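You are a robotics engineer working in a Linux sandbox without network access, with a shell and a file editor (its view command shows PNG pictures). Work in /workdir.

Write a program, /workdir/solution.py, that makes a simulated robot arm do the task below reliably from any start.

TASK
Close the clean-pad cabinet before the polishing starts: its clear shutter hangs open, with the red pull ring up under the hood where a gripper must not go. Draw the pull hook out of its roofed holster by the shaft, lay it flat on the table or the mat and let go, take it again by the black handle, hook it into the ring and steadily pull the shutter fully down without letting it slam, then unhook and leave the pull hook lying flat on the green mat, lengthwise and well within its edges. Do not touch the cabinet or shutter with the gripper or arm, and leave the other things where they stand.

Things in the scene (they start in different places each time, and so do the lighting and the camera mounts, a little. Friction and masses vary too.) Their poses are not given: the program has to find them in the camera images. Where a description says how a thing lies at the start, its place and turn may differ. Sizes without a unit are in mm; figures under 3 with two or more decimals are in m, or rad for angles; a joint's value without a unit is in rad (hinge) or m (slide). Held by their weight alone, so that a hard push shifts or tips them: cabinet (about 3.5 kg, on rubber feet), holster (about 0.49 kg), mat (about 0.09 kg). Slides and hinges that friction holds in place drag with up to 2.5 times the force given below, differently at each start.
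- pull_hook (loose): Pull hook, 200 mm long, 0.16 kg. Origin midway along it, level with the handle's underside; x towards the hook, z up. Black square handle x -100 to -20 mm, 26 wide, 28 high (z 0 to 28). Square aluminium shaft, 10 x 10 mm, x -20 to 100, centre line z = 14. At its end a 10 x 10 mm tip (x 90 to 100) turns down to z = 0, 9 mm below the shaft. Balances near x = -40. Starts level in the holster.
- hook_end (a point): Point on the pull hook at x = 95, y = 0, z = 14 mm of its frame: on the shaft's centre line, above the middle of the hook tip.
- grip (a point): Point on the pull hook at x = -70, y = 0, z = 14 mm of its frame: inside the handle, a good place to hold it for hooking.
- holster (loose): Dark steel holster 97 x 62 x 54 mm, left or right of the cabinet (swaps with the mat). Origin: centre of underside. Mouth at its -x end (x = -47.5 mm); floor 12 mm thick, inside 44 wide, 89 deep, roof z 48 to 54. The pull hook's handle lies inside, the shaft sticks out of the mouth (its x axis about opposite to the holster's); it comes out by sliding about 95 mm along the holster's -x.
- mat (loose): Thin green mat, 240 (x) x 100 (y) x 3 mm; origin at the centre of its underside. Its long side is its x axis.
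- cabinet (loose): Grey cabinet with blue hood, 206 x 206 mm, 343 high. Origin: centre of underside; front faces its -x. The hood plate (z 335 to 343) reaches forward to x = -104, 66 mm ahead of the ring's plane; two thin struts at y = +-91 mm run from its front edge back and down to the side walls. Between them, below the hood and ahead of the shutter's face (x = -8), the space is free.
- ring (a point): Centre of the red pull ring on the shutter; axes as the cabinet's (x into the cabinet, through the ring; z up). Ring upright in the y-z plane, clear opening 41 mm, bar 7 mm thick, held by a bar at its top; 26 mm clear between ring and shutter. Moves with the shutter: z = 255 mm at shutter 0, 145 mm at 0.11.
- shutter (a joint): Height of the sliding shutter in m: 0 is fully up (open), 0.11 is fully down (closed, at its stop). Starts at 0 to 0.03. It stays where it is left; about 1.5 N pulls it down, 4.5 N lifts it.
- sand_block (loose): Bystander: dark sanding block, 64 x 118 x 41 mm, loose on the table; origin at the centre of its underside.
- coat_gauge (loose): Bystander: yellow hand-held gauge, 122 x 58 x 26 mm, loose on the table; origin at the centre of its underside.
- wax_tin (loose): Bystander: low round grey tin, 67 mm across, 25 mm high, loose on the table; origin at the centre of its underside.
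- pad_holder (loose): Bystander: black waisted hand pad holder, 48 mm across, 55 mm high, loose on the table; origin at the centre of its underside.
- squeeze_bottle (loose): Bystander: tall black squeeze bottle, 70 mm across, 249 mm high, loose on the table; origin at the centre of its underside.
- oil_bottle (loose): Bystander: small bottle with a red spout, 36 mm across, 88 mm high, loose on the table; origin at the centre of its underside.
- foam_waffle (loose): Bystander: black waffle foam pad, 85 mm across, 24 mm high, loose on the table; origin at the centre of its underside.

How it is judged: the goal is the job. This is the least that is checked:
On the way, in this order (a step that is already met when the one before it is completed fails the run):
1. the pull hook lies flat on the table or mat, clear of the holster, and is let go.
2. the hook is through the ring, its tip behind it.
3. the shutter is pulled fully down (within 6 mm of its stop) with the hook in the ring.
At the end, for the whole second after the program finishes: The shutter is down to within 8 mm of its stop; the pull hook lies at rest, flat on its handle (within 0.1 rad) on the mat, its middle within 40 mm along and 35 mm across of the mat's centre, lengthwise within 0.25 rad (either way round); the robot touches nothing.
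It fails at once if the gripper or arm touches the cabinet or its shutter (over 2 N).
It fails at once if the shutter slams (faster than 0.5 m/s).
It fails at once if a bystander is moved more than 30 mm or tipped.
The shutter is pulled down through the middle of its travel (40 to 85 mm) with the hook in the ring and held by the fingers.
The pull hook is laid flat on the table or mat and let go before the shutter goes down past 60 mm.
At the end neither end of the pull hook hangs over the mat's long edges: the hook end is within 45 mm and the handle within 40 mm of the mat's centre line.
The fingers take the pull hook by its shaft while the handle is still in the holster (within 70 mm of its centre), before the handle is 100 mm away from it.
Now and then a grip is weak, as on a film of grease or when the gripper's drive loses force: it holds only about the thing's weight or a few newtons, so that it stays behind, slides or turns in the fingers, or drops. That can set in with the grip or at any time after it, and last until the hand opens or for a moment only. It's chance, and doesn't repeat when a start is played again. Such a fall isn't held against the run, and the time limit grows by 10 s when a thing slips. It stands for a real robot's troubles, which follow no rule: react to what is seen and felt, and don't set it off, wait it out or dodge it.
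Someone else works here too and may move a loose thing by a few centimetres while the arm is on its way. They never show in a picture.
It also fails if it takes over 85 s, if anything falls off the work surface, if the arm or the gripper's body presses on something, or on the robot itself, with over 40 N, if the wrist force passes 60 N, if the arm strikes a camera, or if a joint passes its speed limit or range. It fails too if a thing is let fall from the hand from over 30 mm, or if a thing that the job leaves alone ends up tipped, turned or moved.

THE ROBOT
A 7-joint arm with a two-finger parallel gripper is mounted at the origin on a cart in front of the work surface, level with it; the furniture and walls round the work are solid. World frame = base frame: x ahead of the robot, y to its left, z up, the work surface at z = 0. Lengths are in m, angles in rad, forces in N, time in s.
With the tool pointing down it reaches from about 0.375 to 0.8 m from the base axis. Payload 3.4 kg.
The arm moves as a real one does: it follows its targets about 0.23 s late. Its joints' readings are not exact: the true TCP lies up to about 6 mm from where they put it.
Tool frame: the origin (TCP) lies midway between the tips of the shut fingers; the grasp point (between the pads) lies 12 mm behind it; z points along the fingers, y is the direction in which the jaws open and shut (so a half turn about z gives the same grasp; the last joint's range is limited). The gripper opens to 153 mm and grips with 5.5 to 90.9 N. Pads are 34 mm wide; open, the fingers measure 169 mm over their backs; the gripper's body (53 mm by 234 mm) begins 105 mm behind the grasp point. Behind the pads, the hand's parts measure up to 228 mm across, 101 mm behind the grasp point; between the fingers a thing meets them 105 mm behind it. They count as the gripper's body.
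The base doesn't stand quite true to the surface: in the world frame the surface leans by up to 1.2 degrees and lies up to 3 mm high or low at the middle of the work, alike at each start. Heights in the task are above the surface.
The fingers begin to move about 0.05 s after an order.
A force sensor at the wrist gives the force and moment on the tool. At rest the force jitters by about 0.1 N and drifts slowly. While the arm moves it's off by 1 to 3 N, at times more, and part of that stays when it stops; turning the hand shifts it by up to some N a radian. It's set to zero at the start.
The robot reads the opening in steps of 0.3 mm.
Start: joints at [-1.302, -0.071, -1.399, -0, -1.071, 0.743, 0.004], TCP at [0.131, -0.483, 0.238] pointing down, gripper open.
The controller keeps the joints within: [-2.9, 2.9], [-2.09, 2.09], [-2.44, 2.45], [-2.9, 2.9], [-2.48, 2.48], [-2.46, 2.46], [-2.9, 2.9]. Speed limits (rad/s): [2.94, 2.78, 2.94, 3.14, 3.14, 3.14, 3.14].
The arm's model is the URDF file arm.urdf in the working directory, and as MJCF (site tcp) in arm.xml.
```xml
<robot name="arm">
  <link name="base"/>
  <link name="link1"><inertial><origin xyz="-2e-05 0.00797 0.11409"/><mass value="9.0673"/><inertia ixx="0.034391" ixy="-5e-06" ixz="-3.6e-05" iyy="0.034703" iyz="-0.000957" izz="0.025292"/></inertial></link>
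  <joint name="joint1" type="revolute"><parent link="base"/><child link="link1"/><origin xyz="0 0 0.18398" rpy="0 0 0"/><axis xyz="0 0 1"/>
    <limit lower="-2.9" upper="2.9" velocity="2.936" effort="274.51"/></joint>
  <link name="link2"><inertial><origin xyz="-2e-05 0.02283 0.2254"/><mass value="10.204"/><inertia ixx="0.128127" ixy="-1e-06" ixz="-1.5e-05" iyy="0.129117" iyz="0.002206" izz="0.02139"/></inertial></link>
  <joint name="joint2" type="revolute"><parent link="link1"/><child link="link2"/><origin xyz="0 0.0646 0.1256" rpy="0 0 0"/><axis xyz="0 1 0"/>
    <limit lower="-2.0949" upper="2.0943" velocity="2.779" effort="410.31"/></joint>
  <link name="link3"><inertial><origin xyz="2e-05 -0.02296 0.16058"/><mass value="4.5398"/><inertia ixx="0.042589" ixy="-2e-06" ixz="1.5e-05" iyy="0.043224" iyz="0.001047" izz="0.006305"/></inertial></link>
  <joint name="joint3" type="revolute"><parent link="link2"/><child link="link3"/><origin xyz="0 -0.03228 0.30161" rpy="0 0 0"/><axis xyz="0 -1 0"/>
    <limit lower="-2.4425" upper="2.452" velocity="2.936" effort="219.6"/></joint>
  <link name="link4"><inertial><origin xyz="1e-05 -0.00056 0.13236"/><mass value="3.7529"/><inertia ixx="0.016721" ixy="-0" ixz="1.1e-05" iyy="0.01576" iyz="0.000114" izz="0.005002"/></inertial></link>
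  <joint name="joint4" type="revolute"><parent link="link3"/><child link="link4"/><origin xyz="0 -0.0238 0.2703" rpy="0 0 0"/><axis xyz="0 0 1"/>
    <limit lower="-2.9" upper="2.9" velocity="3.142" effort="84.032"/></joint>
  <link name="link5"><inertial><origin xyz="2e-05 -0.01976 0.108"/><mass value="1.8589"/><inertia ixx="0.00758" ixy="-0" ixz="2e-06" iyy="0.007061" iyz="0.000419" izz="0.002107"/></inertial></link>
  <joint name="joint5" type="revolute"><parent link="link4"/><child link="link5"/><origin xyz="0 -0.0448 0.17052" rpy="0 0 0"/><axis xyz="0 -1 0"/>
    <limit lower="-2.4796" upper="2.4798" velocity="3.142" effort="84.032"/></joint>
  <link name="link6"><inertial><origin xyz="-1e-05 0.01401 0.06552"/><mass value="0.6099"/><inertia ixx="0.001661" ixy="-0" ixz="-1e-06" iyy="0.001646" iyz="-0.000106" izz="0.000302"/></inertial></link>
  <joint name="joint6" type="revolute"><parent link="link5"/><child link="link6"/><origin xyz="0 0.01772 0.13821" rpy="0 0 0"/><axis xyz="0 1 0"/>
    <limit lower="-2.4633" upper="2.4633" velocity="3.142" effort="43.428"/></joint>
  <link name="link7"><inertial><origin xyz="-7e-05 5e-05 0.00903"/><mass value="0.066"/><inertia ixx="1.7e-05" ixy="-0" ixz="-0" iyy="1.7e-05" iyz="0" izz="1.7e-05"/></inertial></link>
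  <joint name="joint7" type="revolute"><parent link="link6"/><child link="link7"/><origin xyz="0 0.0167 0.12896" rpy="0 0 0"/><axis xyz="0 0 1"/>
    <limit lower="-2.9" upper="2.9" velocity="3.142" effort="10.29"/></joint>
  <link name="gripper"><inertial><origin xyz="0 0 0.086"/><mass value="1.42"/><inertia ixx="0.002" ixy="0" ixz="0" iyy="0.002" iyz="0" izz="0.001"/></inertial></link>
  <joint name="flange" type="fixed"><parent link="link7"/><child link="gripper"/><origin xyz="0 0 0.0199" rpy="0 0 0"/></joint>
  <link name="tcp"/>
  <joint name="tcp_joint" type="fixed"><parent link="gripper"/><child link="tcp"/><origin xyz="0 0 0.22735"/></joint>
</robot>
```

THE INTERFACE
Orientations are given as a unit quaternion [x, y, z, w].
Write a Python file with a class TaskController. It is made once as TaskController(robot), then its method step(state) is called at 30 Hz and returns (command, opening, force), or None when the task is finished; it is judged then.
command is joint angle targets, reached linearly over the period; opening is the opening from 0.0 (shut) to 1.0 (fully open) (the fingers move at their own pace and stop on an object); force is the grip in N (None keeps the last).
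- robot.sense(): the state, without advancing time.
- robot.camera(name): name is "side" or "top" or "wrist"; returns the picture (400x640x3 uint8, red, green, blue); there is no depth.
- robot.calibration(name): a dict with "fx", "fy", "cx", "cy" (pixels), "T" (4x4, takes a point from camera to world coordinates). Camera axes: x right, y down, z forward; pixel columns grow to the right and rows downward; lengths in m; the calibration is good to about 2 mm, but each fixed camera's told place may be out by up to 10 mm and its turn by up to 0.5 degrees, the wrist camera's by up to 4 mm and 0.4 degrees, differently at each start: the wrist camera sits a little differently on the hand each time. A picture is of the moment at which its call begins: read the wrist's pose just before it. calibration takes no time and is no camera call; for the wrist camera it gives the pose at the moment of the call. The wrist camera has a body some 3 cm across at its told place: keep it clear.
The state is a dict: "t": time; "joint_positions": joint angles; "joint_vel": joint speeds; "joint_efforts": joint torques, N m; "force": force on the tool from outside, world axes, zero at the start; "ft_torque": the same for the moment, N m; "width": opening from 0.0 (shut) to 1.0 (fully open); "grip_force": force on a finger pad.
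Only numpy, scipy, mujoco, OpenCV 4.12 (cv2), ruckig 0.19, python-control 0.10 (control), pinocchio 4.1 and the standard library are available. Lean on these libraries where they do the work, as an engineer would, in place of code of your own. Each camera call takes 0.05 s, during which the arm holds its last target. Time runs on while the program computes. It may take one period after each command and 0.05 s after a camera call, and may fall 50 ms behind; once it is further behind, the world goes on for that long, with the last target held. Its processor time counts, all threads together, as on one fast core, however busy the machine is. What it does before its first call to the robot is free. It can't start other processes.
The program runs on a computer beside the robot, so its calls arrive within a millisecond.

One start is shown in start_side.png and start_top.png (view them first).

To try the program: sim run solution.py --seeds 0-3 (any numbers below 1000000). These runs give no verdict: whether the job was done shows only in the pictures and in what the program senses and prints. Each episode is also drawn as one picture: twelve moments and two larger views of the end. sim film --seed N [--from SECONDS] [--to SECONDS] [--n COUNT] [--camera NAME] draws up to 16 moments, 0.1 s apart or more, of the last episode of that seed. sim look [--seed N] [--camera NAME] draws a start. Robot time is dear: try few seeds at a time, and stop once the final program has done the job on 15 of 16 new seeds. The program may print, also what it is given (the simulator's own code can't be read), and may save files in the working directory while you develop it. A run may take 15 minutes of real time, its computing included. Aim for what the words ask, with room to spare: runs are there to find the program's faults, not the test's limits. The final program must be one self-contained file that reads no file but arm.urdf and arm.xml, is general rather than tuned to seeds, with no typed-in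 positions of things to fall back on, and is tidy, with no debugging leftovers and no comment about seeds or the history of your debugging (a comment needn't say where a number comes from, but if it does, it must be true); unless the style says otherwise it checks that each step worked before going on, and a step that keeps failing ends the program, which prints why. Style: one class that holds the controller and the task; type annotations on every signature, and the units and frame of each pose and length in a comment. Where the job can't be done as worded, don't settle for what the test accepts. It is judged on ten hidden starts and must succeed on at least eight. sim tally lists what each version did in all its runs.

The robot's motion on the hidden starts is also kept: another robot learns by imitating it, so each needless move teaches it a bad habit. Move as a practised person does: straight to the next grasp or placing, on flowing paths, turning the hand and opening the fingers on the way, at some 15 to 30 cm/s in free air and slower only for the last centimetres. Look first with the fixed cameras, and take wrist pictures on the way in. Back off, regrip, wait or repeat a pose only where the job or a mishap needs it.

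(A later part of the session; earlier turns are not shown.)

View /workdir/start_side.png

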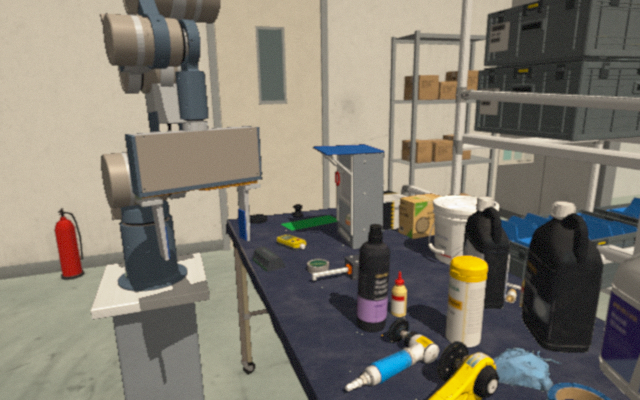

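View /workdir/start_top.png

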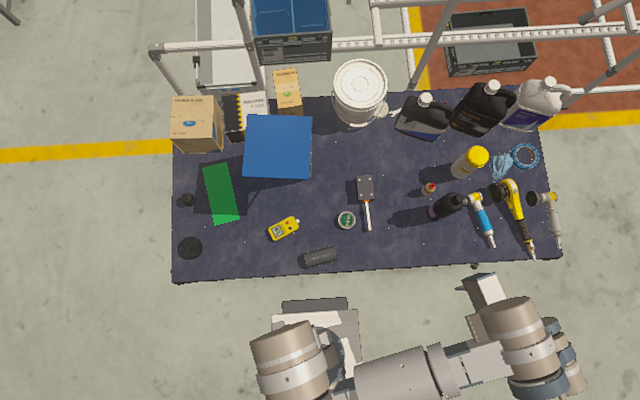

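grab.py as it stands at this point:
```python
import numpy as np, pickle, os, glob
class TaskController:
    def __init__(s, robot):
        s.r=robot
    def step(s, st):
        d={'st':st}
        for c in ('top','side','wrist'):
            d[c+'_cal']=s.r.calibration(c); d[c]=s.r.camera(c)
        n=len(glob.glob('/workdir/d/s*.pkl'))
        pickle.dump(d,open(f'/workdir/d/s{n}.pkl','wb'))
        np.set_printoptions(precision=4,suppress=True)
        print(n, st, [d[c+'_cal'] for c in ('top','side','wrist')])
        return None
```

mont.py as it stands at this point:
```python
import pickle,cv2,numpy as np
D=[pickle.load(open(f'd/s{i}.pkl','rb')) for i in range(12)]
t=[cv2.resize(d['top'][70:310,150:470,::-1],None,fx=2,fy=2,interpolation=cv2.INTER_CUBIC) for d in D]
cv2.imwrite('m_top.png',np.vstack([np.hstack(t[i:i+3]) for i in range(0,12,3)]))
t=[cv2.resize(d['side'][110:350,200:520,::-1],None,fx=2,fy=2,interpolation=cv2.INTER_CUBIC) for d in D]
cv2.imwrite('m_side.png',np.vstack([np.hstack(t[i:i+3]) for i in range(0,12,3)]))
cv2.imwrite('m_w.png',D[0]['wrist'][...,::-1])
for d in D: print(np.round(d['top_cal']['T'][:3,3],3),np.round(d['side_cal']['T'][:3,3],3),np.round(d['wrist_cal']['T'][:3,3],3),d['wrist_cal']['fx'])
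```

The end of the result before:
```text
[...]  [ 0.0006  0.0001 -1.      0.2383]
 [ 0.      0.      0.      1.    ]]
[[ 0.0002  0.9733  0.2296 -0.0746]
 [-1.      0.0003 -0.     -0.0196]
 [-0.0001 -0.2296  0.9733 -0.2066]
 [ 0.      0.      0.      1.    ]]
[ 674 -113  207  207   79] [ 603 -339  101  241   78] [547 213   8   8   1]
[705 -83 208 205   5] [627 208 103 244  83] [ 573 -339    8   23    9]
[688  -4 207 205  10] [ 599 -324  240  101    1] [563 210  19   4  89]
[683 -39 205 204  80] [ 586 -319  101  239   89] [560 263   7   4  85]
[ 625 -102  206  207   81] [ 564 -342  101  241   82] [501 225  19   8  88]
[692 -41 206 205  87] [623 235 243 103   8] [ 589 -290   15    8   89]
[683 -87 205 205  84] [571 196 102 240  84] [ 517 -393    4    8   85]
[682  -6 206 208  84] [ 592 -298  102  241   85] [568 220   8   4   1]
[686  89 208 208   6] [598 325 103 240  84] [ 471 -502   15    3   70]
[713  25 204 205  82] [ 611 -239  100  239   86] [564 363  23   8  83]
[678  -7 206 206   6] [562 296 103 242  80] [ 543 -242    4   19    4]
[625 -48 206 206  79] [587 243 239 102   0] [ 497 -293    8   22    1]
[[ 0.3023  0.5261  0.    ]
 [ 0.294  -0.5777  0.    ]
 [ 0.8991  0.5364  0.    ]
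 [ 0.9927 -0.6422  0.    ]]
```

```bash
cd /workdir; sed -i '/print(n, st/d' grab.py; sim run grab.py --seeds 12-35 | grep -c ran; cat > rect.py <<'E'
import pickle,cv2,numpy as np
D=[pickle.load(open(f'd/s{i}.pkl','rb')) for i in range(36)]
def rect(d,z=0,s=0.003):
    c=d['top_cal'];X,Y=np.meshgrid(np.arange(.85,.2,-s),np.arange(.6,-.68,-s),indexing='ij')
    P=(np.stack([X,Y,X*0+z],-1)-c['T'][:3,3])@c['T'][:3,:3]
    return cv2.remap(d['top'],(c['fx']*P[...,0]/P[...,2]+c['cx']).astype('f4'),(c['fy']*P[...,1]/P[...,2]+c['cy']).astype('f4'),cv2.INTER_LINEAR)
t=[]
for i,d in enumerate(D):
    r=rect(d)[...,::-1].copy();cv2.putText(r,str(i),(5,20),0,.7,(0,0,255),2);t.append(r)
cv2.imwrite('m_top.png',np.vstack([np.hstack(t[i:i+4]) for i in range(0,36,4)]))
E
python3 rect.py
```

View /workdir/m_top.png

```text
24
```

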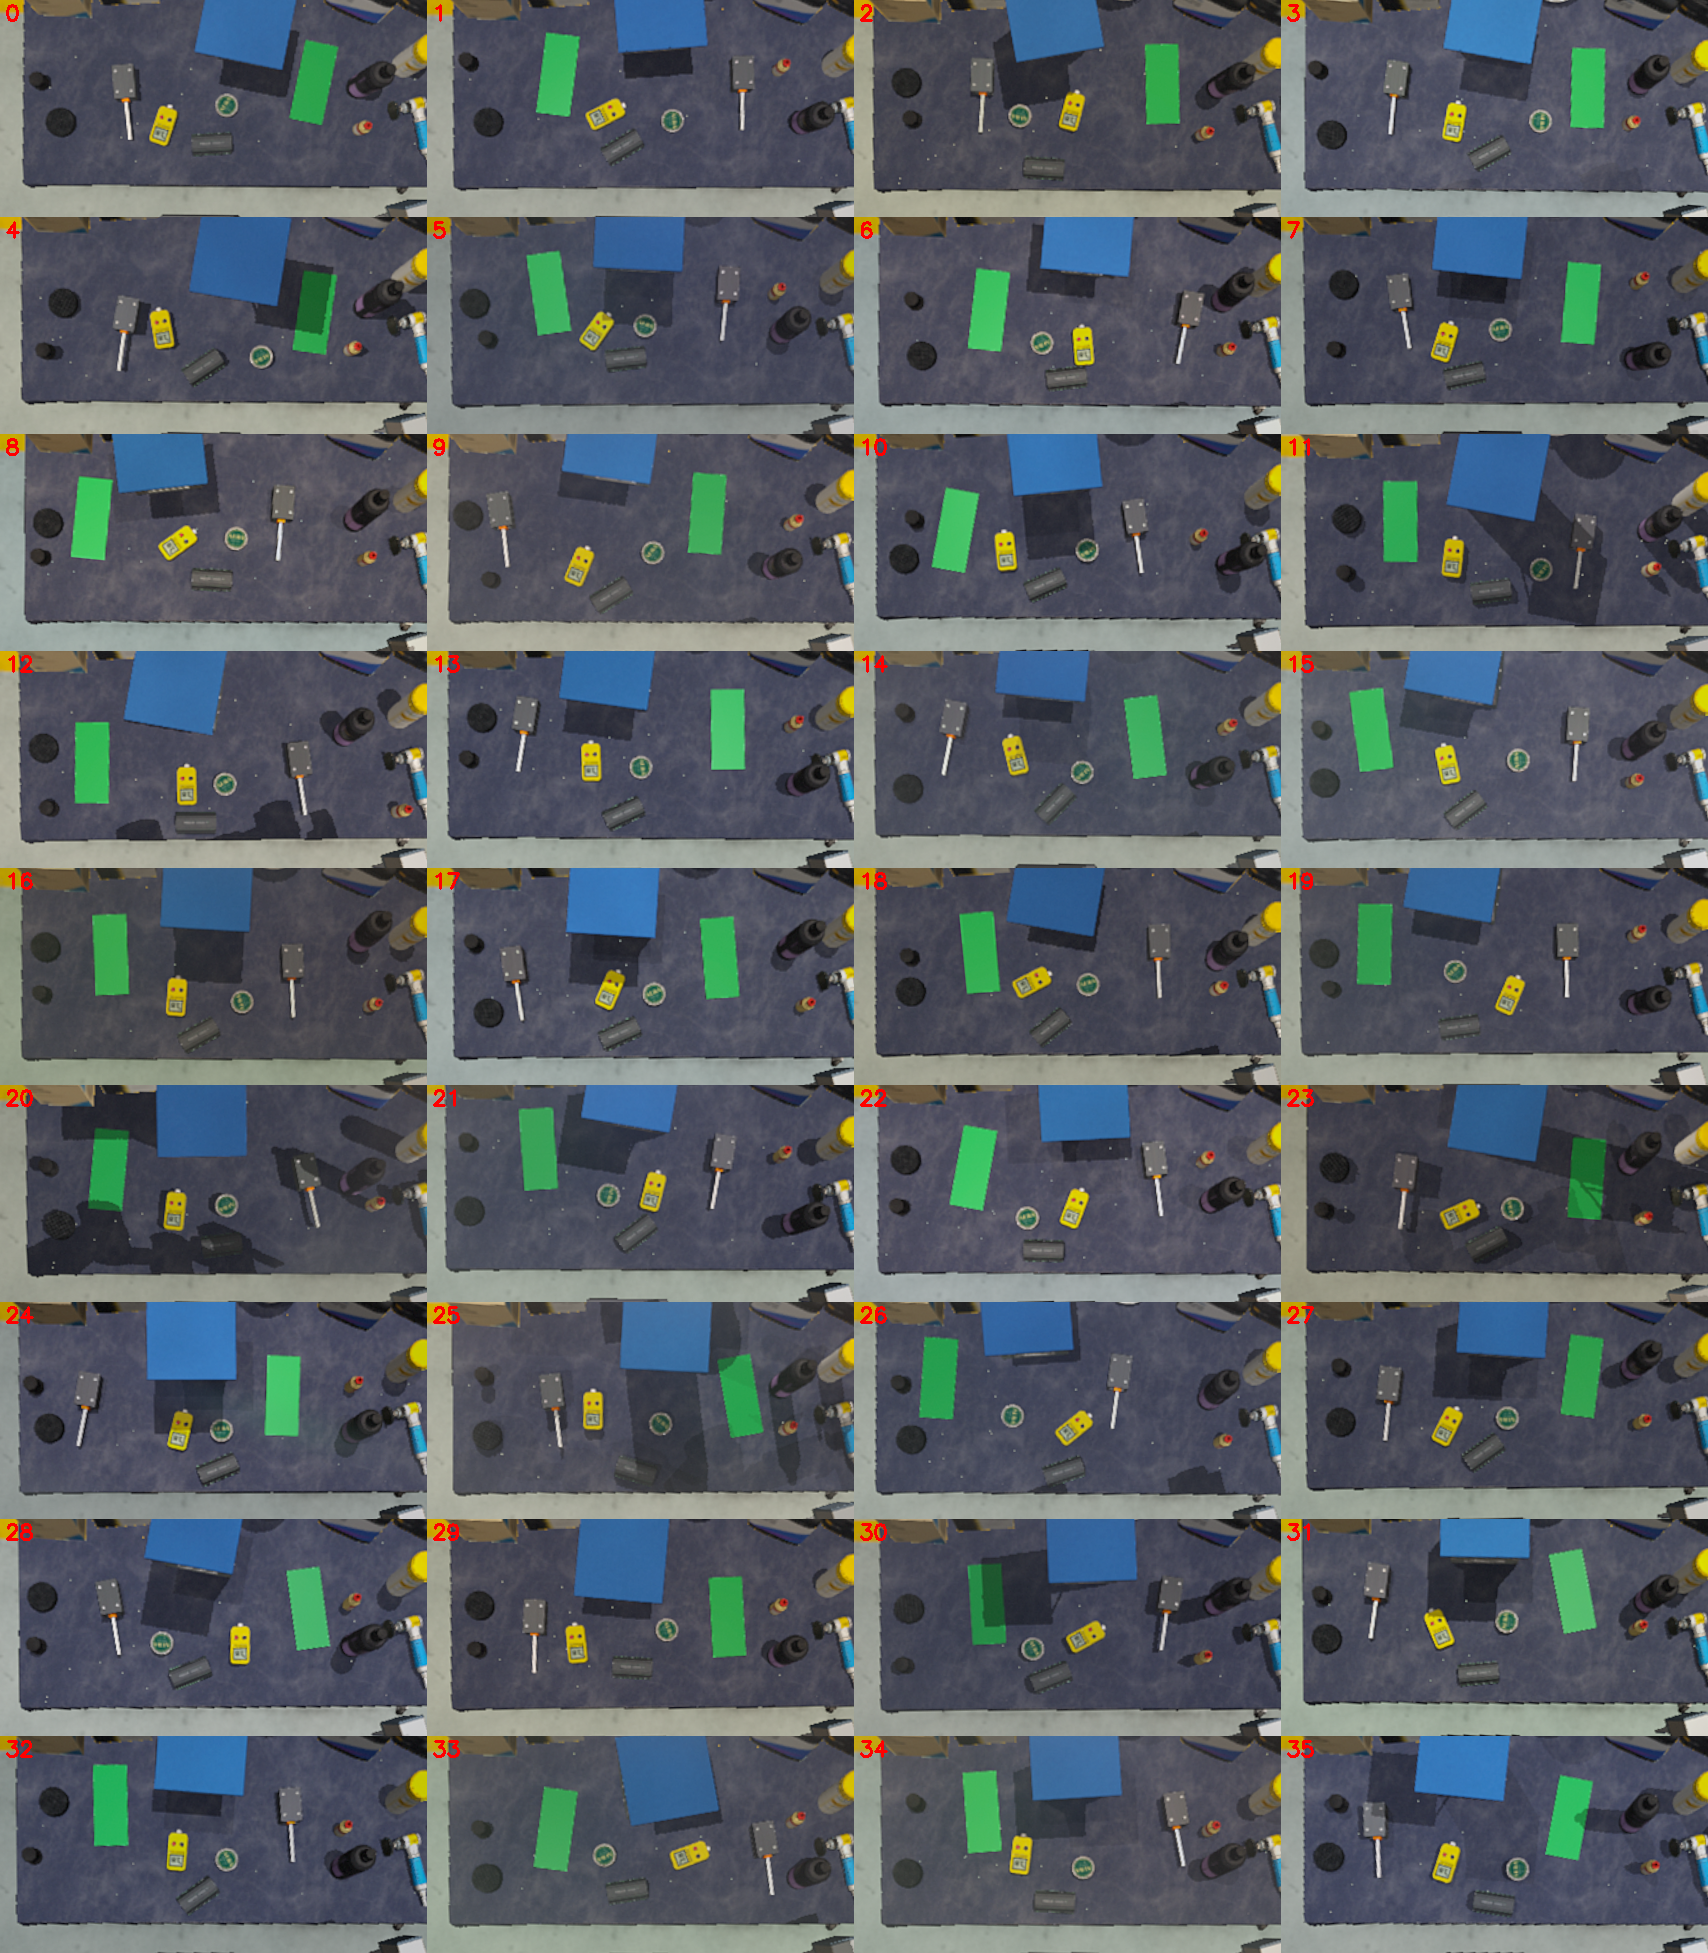

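```bash
cd /workdir; cat > probe.py <<'E'
import numpy as np, pickle, glob, cv2, mujoco, os
from scipy.spatial.transform import Rotation as R
m=mujoco.MjModel.from_xml_path('arm.xml');dd=mujoco.MjData(m)
DOWN=np.diag([-1.,1,-1])
def fk(q):
    dd.qpos[:]=q;mujoco.mj_kinematics(m,dd);mujoco.mj_comPos(m,dd);return dd.site_xpos[0].copy(),dd.site_xmat[0].reshape(3,3).copy()
def ik(p,q):
    Rt=R.from_euler('ZYX',p[3:]).as_matrix()@DOWN;J=np.zeros((6,7))
    for _ in range(4):
        x,Rm=fk(q);mujoco.mj_jacSite(m,dd,J[:3],J[3:],0)
        e=np.r_[p[:3]-x,R.from_matrix(Rt@Rm.T).as_rotvec()]
        A=np.vstack([J,np.eye(7)[4]*.1]);q=q+np.linalg.solve(A.T@A+1e-6*np.eye(7),A.T@np.r_[e,.1*(-1.07-q[4])])
    return q
def bp(c,uv,z):
    r=np.c_[(uv[:,0]-c['cx'])/c['fx'],(uv[:,1]-c['cy'])/c['fy'],np.ones(len(uv))]@c['T'][:3,:3].T
    o=c['T'][:3,3];return o+r*((z-o[2])/r[:,2])[:,None]
class TaskController:
    def __init__(s, robot):
        s.r=robot;s.g=None;s.log=[];s.pics=[]
    def step(s, st):
        s.st=st
        if s.g is None: s.g=s.run()
        o=next(s.g,None)
        if o is not None: s.log.append((st,o[0]))
        return o
    def pic(s,c):
        st=s.r.sense();cal=s.r.calibration(c);im=s.r.camera(c);s.pics.append((c,st,cal,im));return cal,im
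    def go(s,p,T,op):
        p=np.array(p,float);t0=s.st['t'];last=t0
        while s.st['t']<t0+T+.3:
            if s.st['t']>last+.4: s.pic('wrist');last=s.st['t']
            u=min(1,(s.r.sense()['t']+1/30-t0)/T);u=u**3*(10-15*u+6*u*u)
            s.q=ik(s.p+(p-s.p)*u,s.q);yield s.q,op,40
        s.p=p
    def run(s):
        c,im=s.pic('top');s.pic('side');s.pic('wrist');h=cv2.cvtColor(im,cv2.COLOR_RGB2HSV);o=[]
        for lo,hi,z in (((100,140,80),(115,255,255),.343),((55,120,50),(80,255,255),.003),((5,150,130),(17,255,255),.035)):
            k=cv2.inRange(h,lo,hi);k[:90]=0;k[:,:160]=0;k[:,450:]=0;k[290:]=0
            n,l,ss,_=cv2.connectedComponentsWithStats(k);i=1+np.argmax(ss[1:,4]);v,u=np.nonzero(l==i)
            o.append(bp(c,np.c_[u,v].astype(float),z).mean(0))
        cab,mat,col=o
        s.q=s.st['joint_positions'].copy();x,Rm=fk(s.q);s.p=np.r_[x,R.from_matrix(Rm@DOWN).as_euler('ZYX')]
        yaw=np.pi*np.sign(col[1]);x=col[0]-.045
        yield from s.go([x,col[1],.18,yaw,0,0],4 if yaw>0 else 2.5,.4)
        yield from s.go([x,col[1],.06,yaw,0,0],1.5,.4)
        yield from s.go([x-.08,col[1],.2,yaw,0,0],1.5,.4)
        yield from s.go([cab[0]-.26,cab[1],.25,0,-.24,0],3,.17)
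        s.pic('side');s.pic('top')
        yield from s.go([cab[0]-.21,cab[1],.25,0,-.24,0],1,.17)
        s.pic('wrist')
        n=len(glob.glob('/workdir/d/p*.pkl'))
        pickle.dump((s.log,s.pics),open(f'/workdir/d/p{n}.pkl','wb'))
E
sim run probe.py --seeds 0-0; sim run probe.py --seeds 11-11; ls pics; cat > sheet.py <<'E'
import pickle,cv2,numpy as np,sys
log,pics=pickle.load(open(sys.argv[1],'rb'))[:2]
a,b,st=[int(x) for x in sys.argv[2:5]]
t=[]
for i,(c,s,cal,im) in list(enumerate(pics))[a:b:st]:
    r=im[...,::-1].copy();cv2.putText(r,f"{i} t={s['t']:.2f}",(5,390),0,.7,(0,255,255),2);t.append(r)
while len(t)%3:t.append(t[0]*0)
print(len(pics));cv2.imwrite('m.png',np.vstack([np.hstack(t[i:i+3]) for i in range(0,len(t),3)]))
E
python3 sheet.py d/p0.pkl 8 40 2
```

View /workdir/m.png

```text
seed 0: ran (13.93 s)
  peaks (forces smoothed over 0.04 s; joint_speed as a share of its limit): {'wrist_N': 0.95, 'joint_speed': 0.43}
seed 0 drawn, picture: /workdir/pics/film_37_0.png
1 run
seed 11: ran (12.43 s)
  peaks (forces smoothed over 0.04 s; joint_speed as a share of its limit): {'wrist_N': 0.83, 'joint_speed': 0.62}
seed 11 drawn, picture: /workdir/pics/film_38_11.png
1 run
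film_37_0.png
film_38_11.png
34
```

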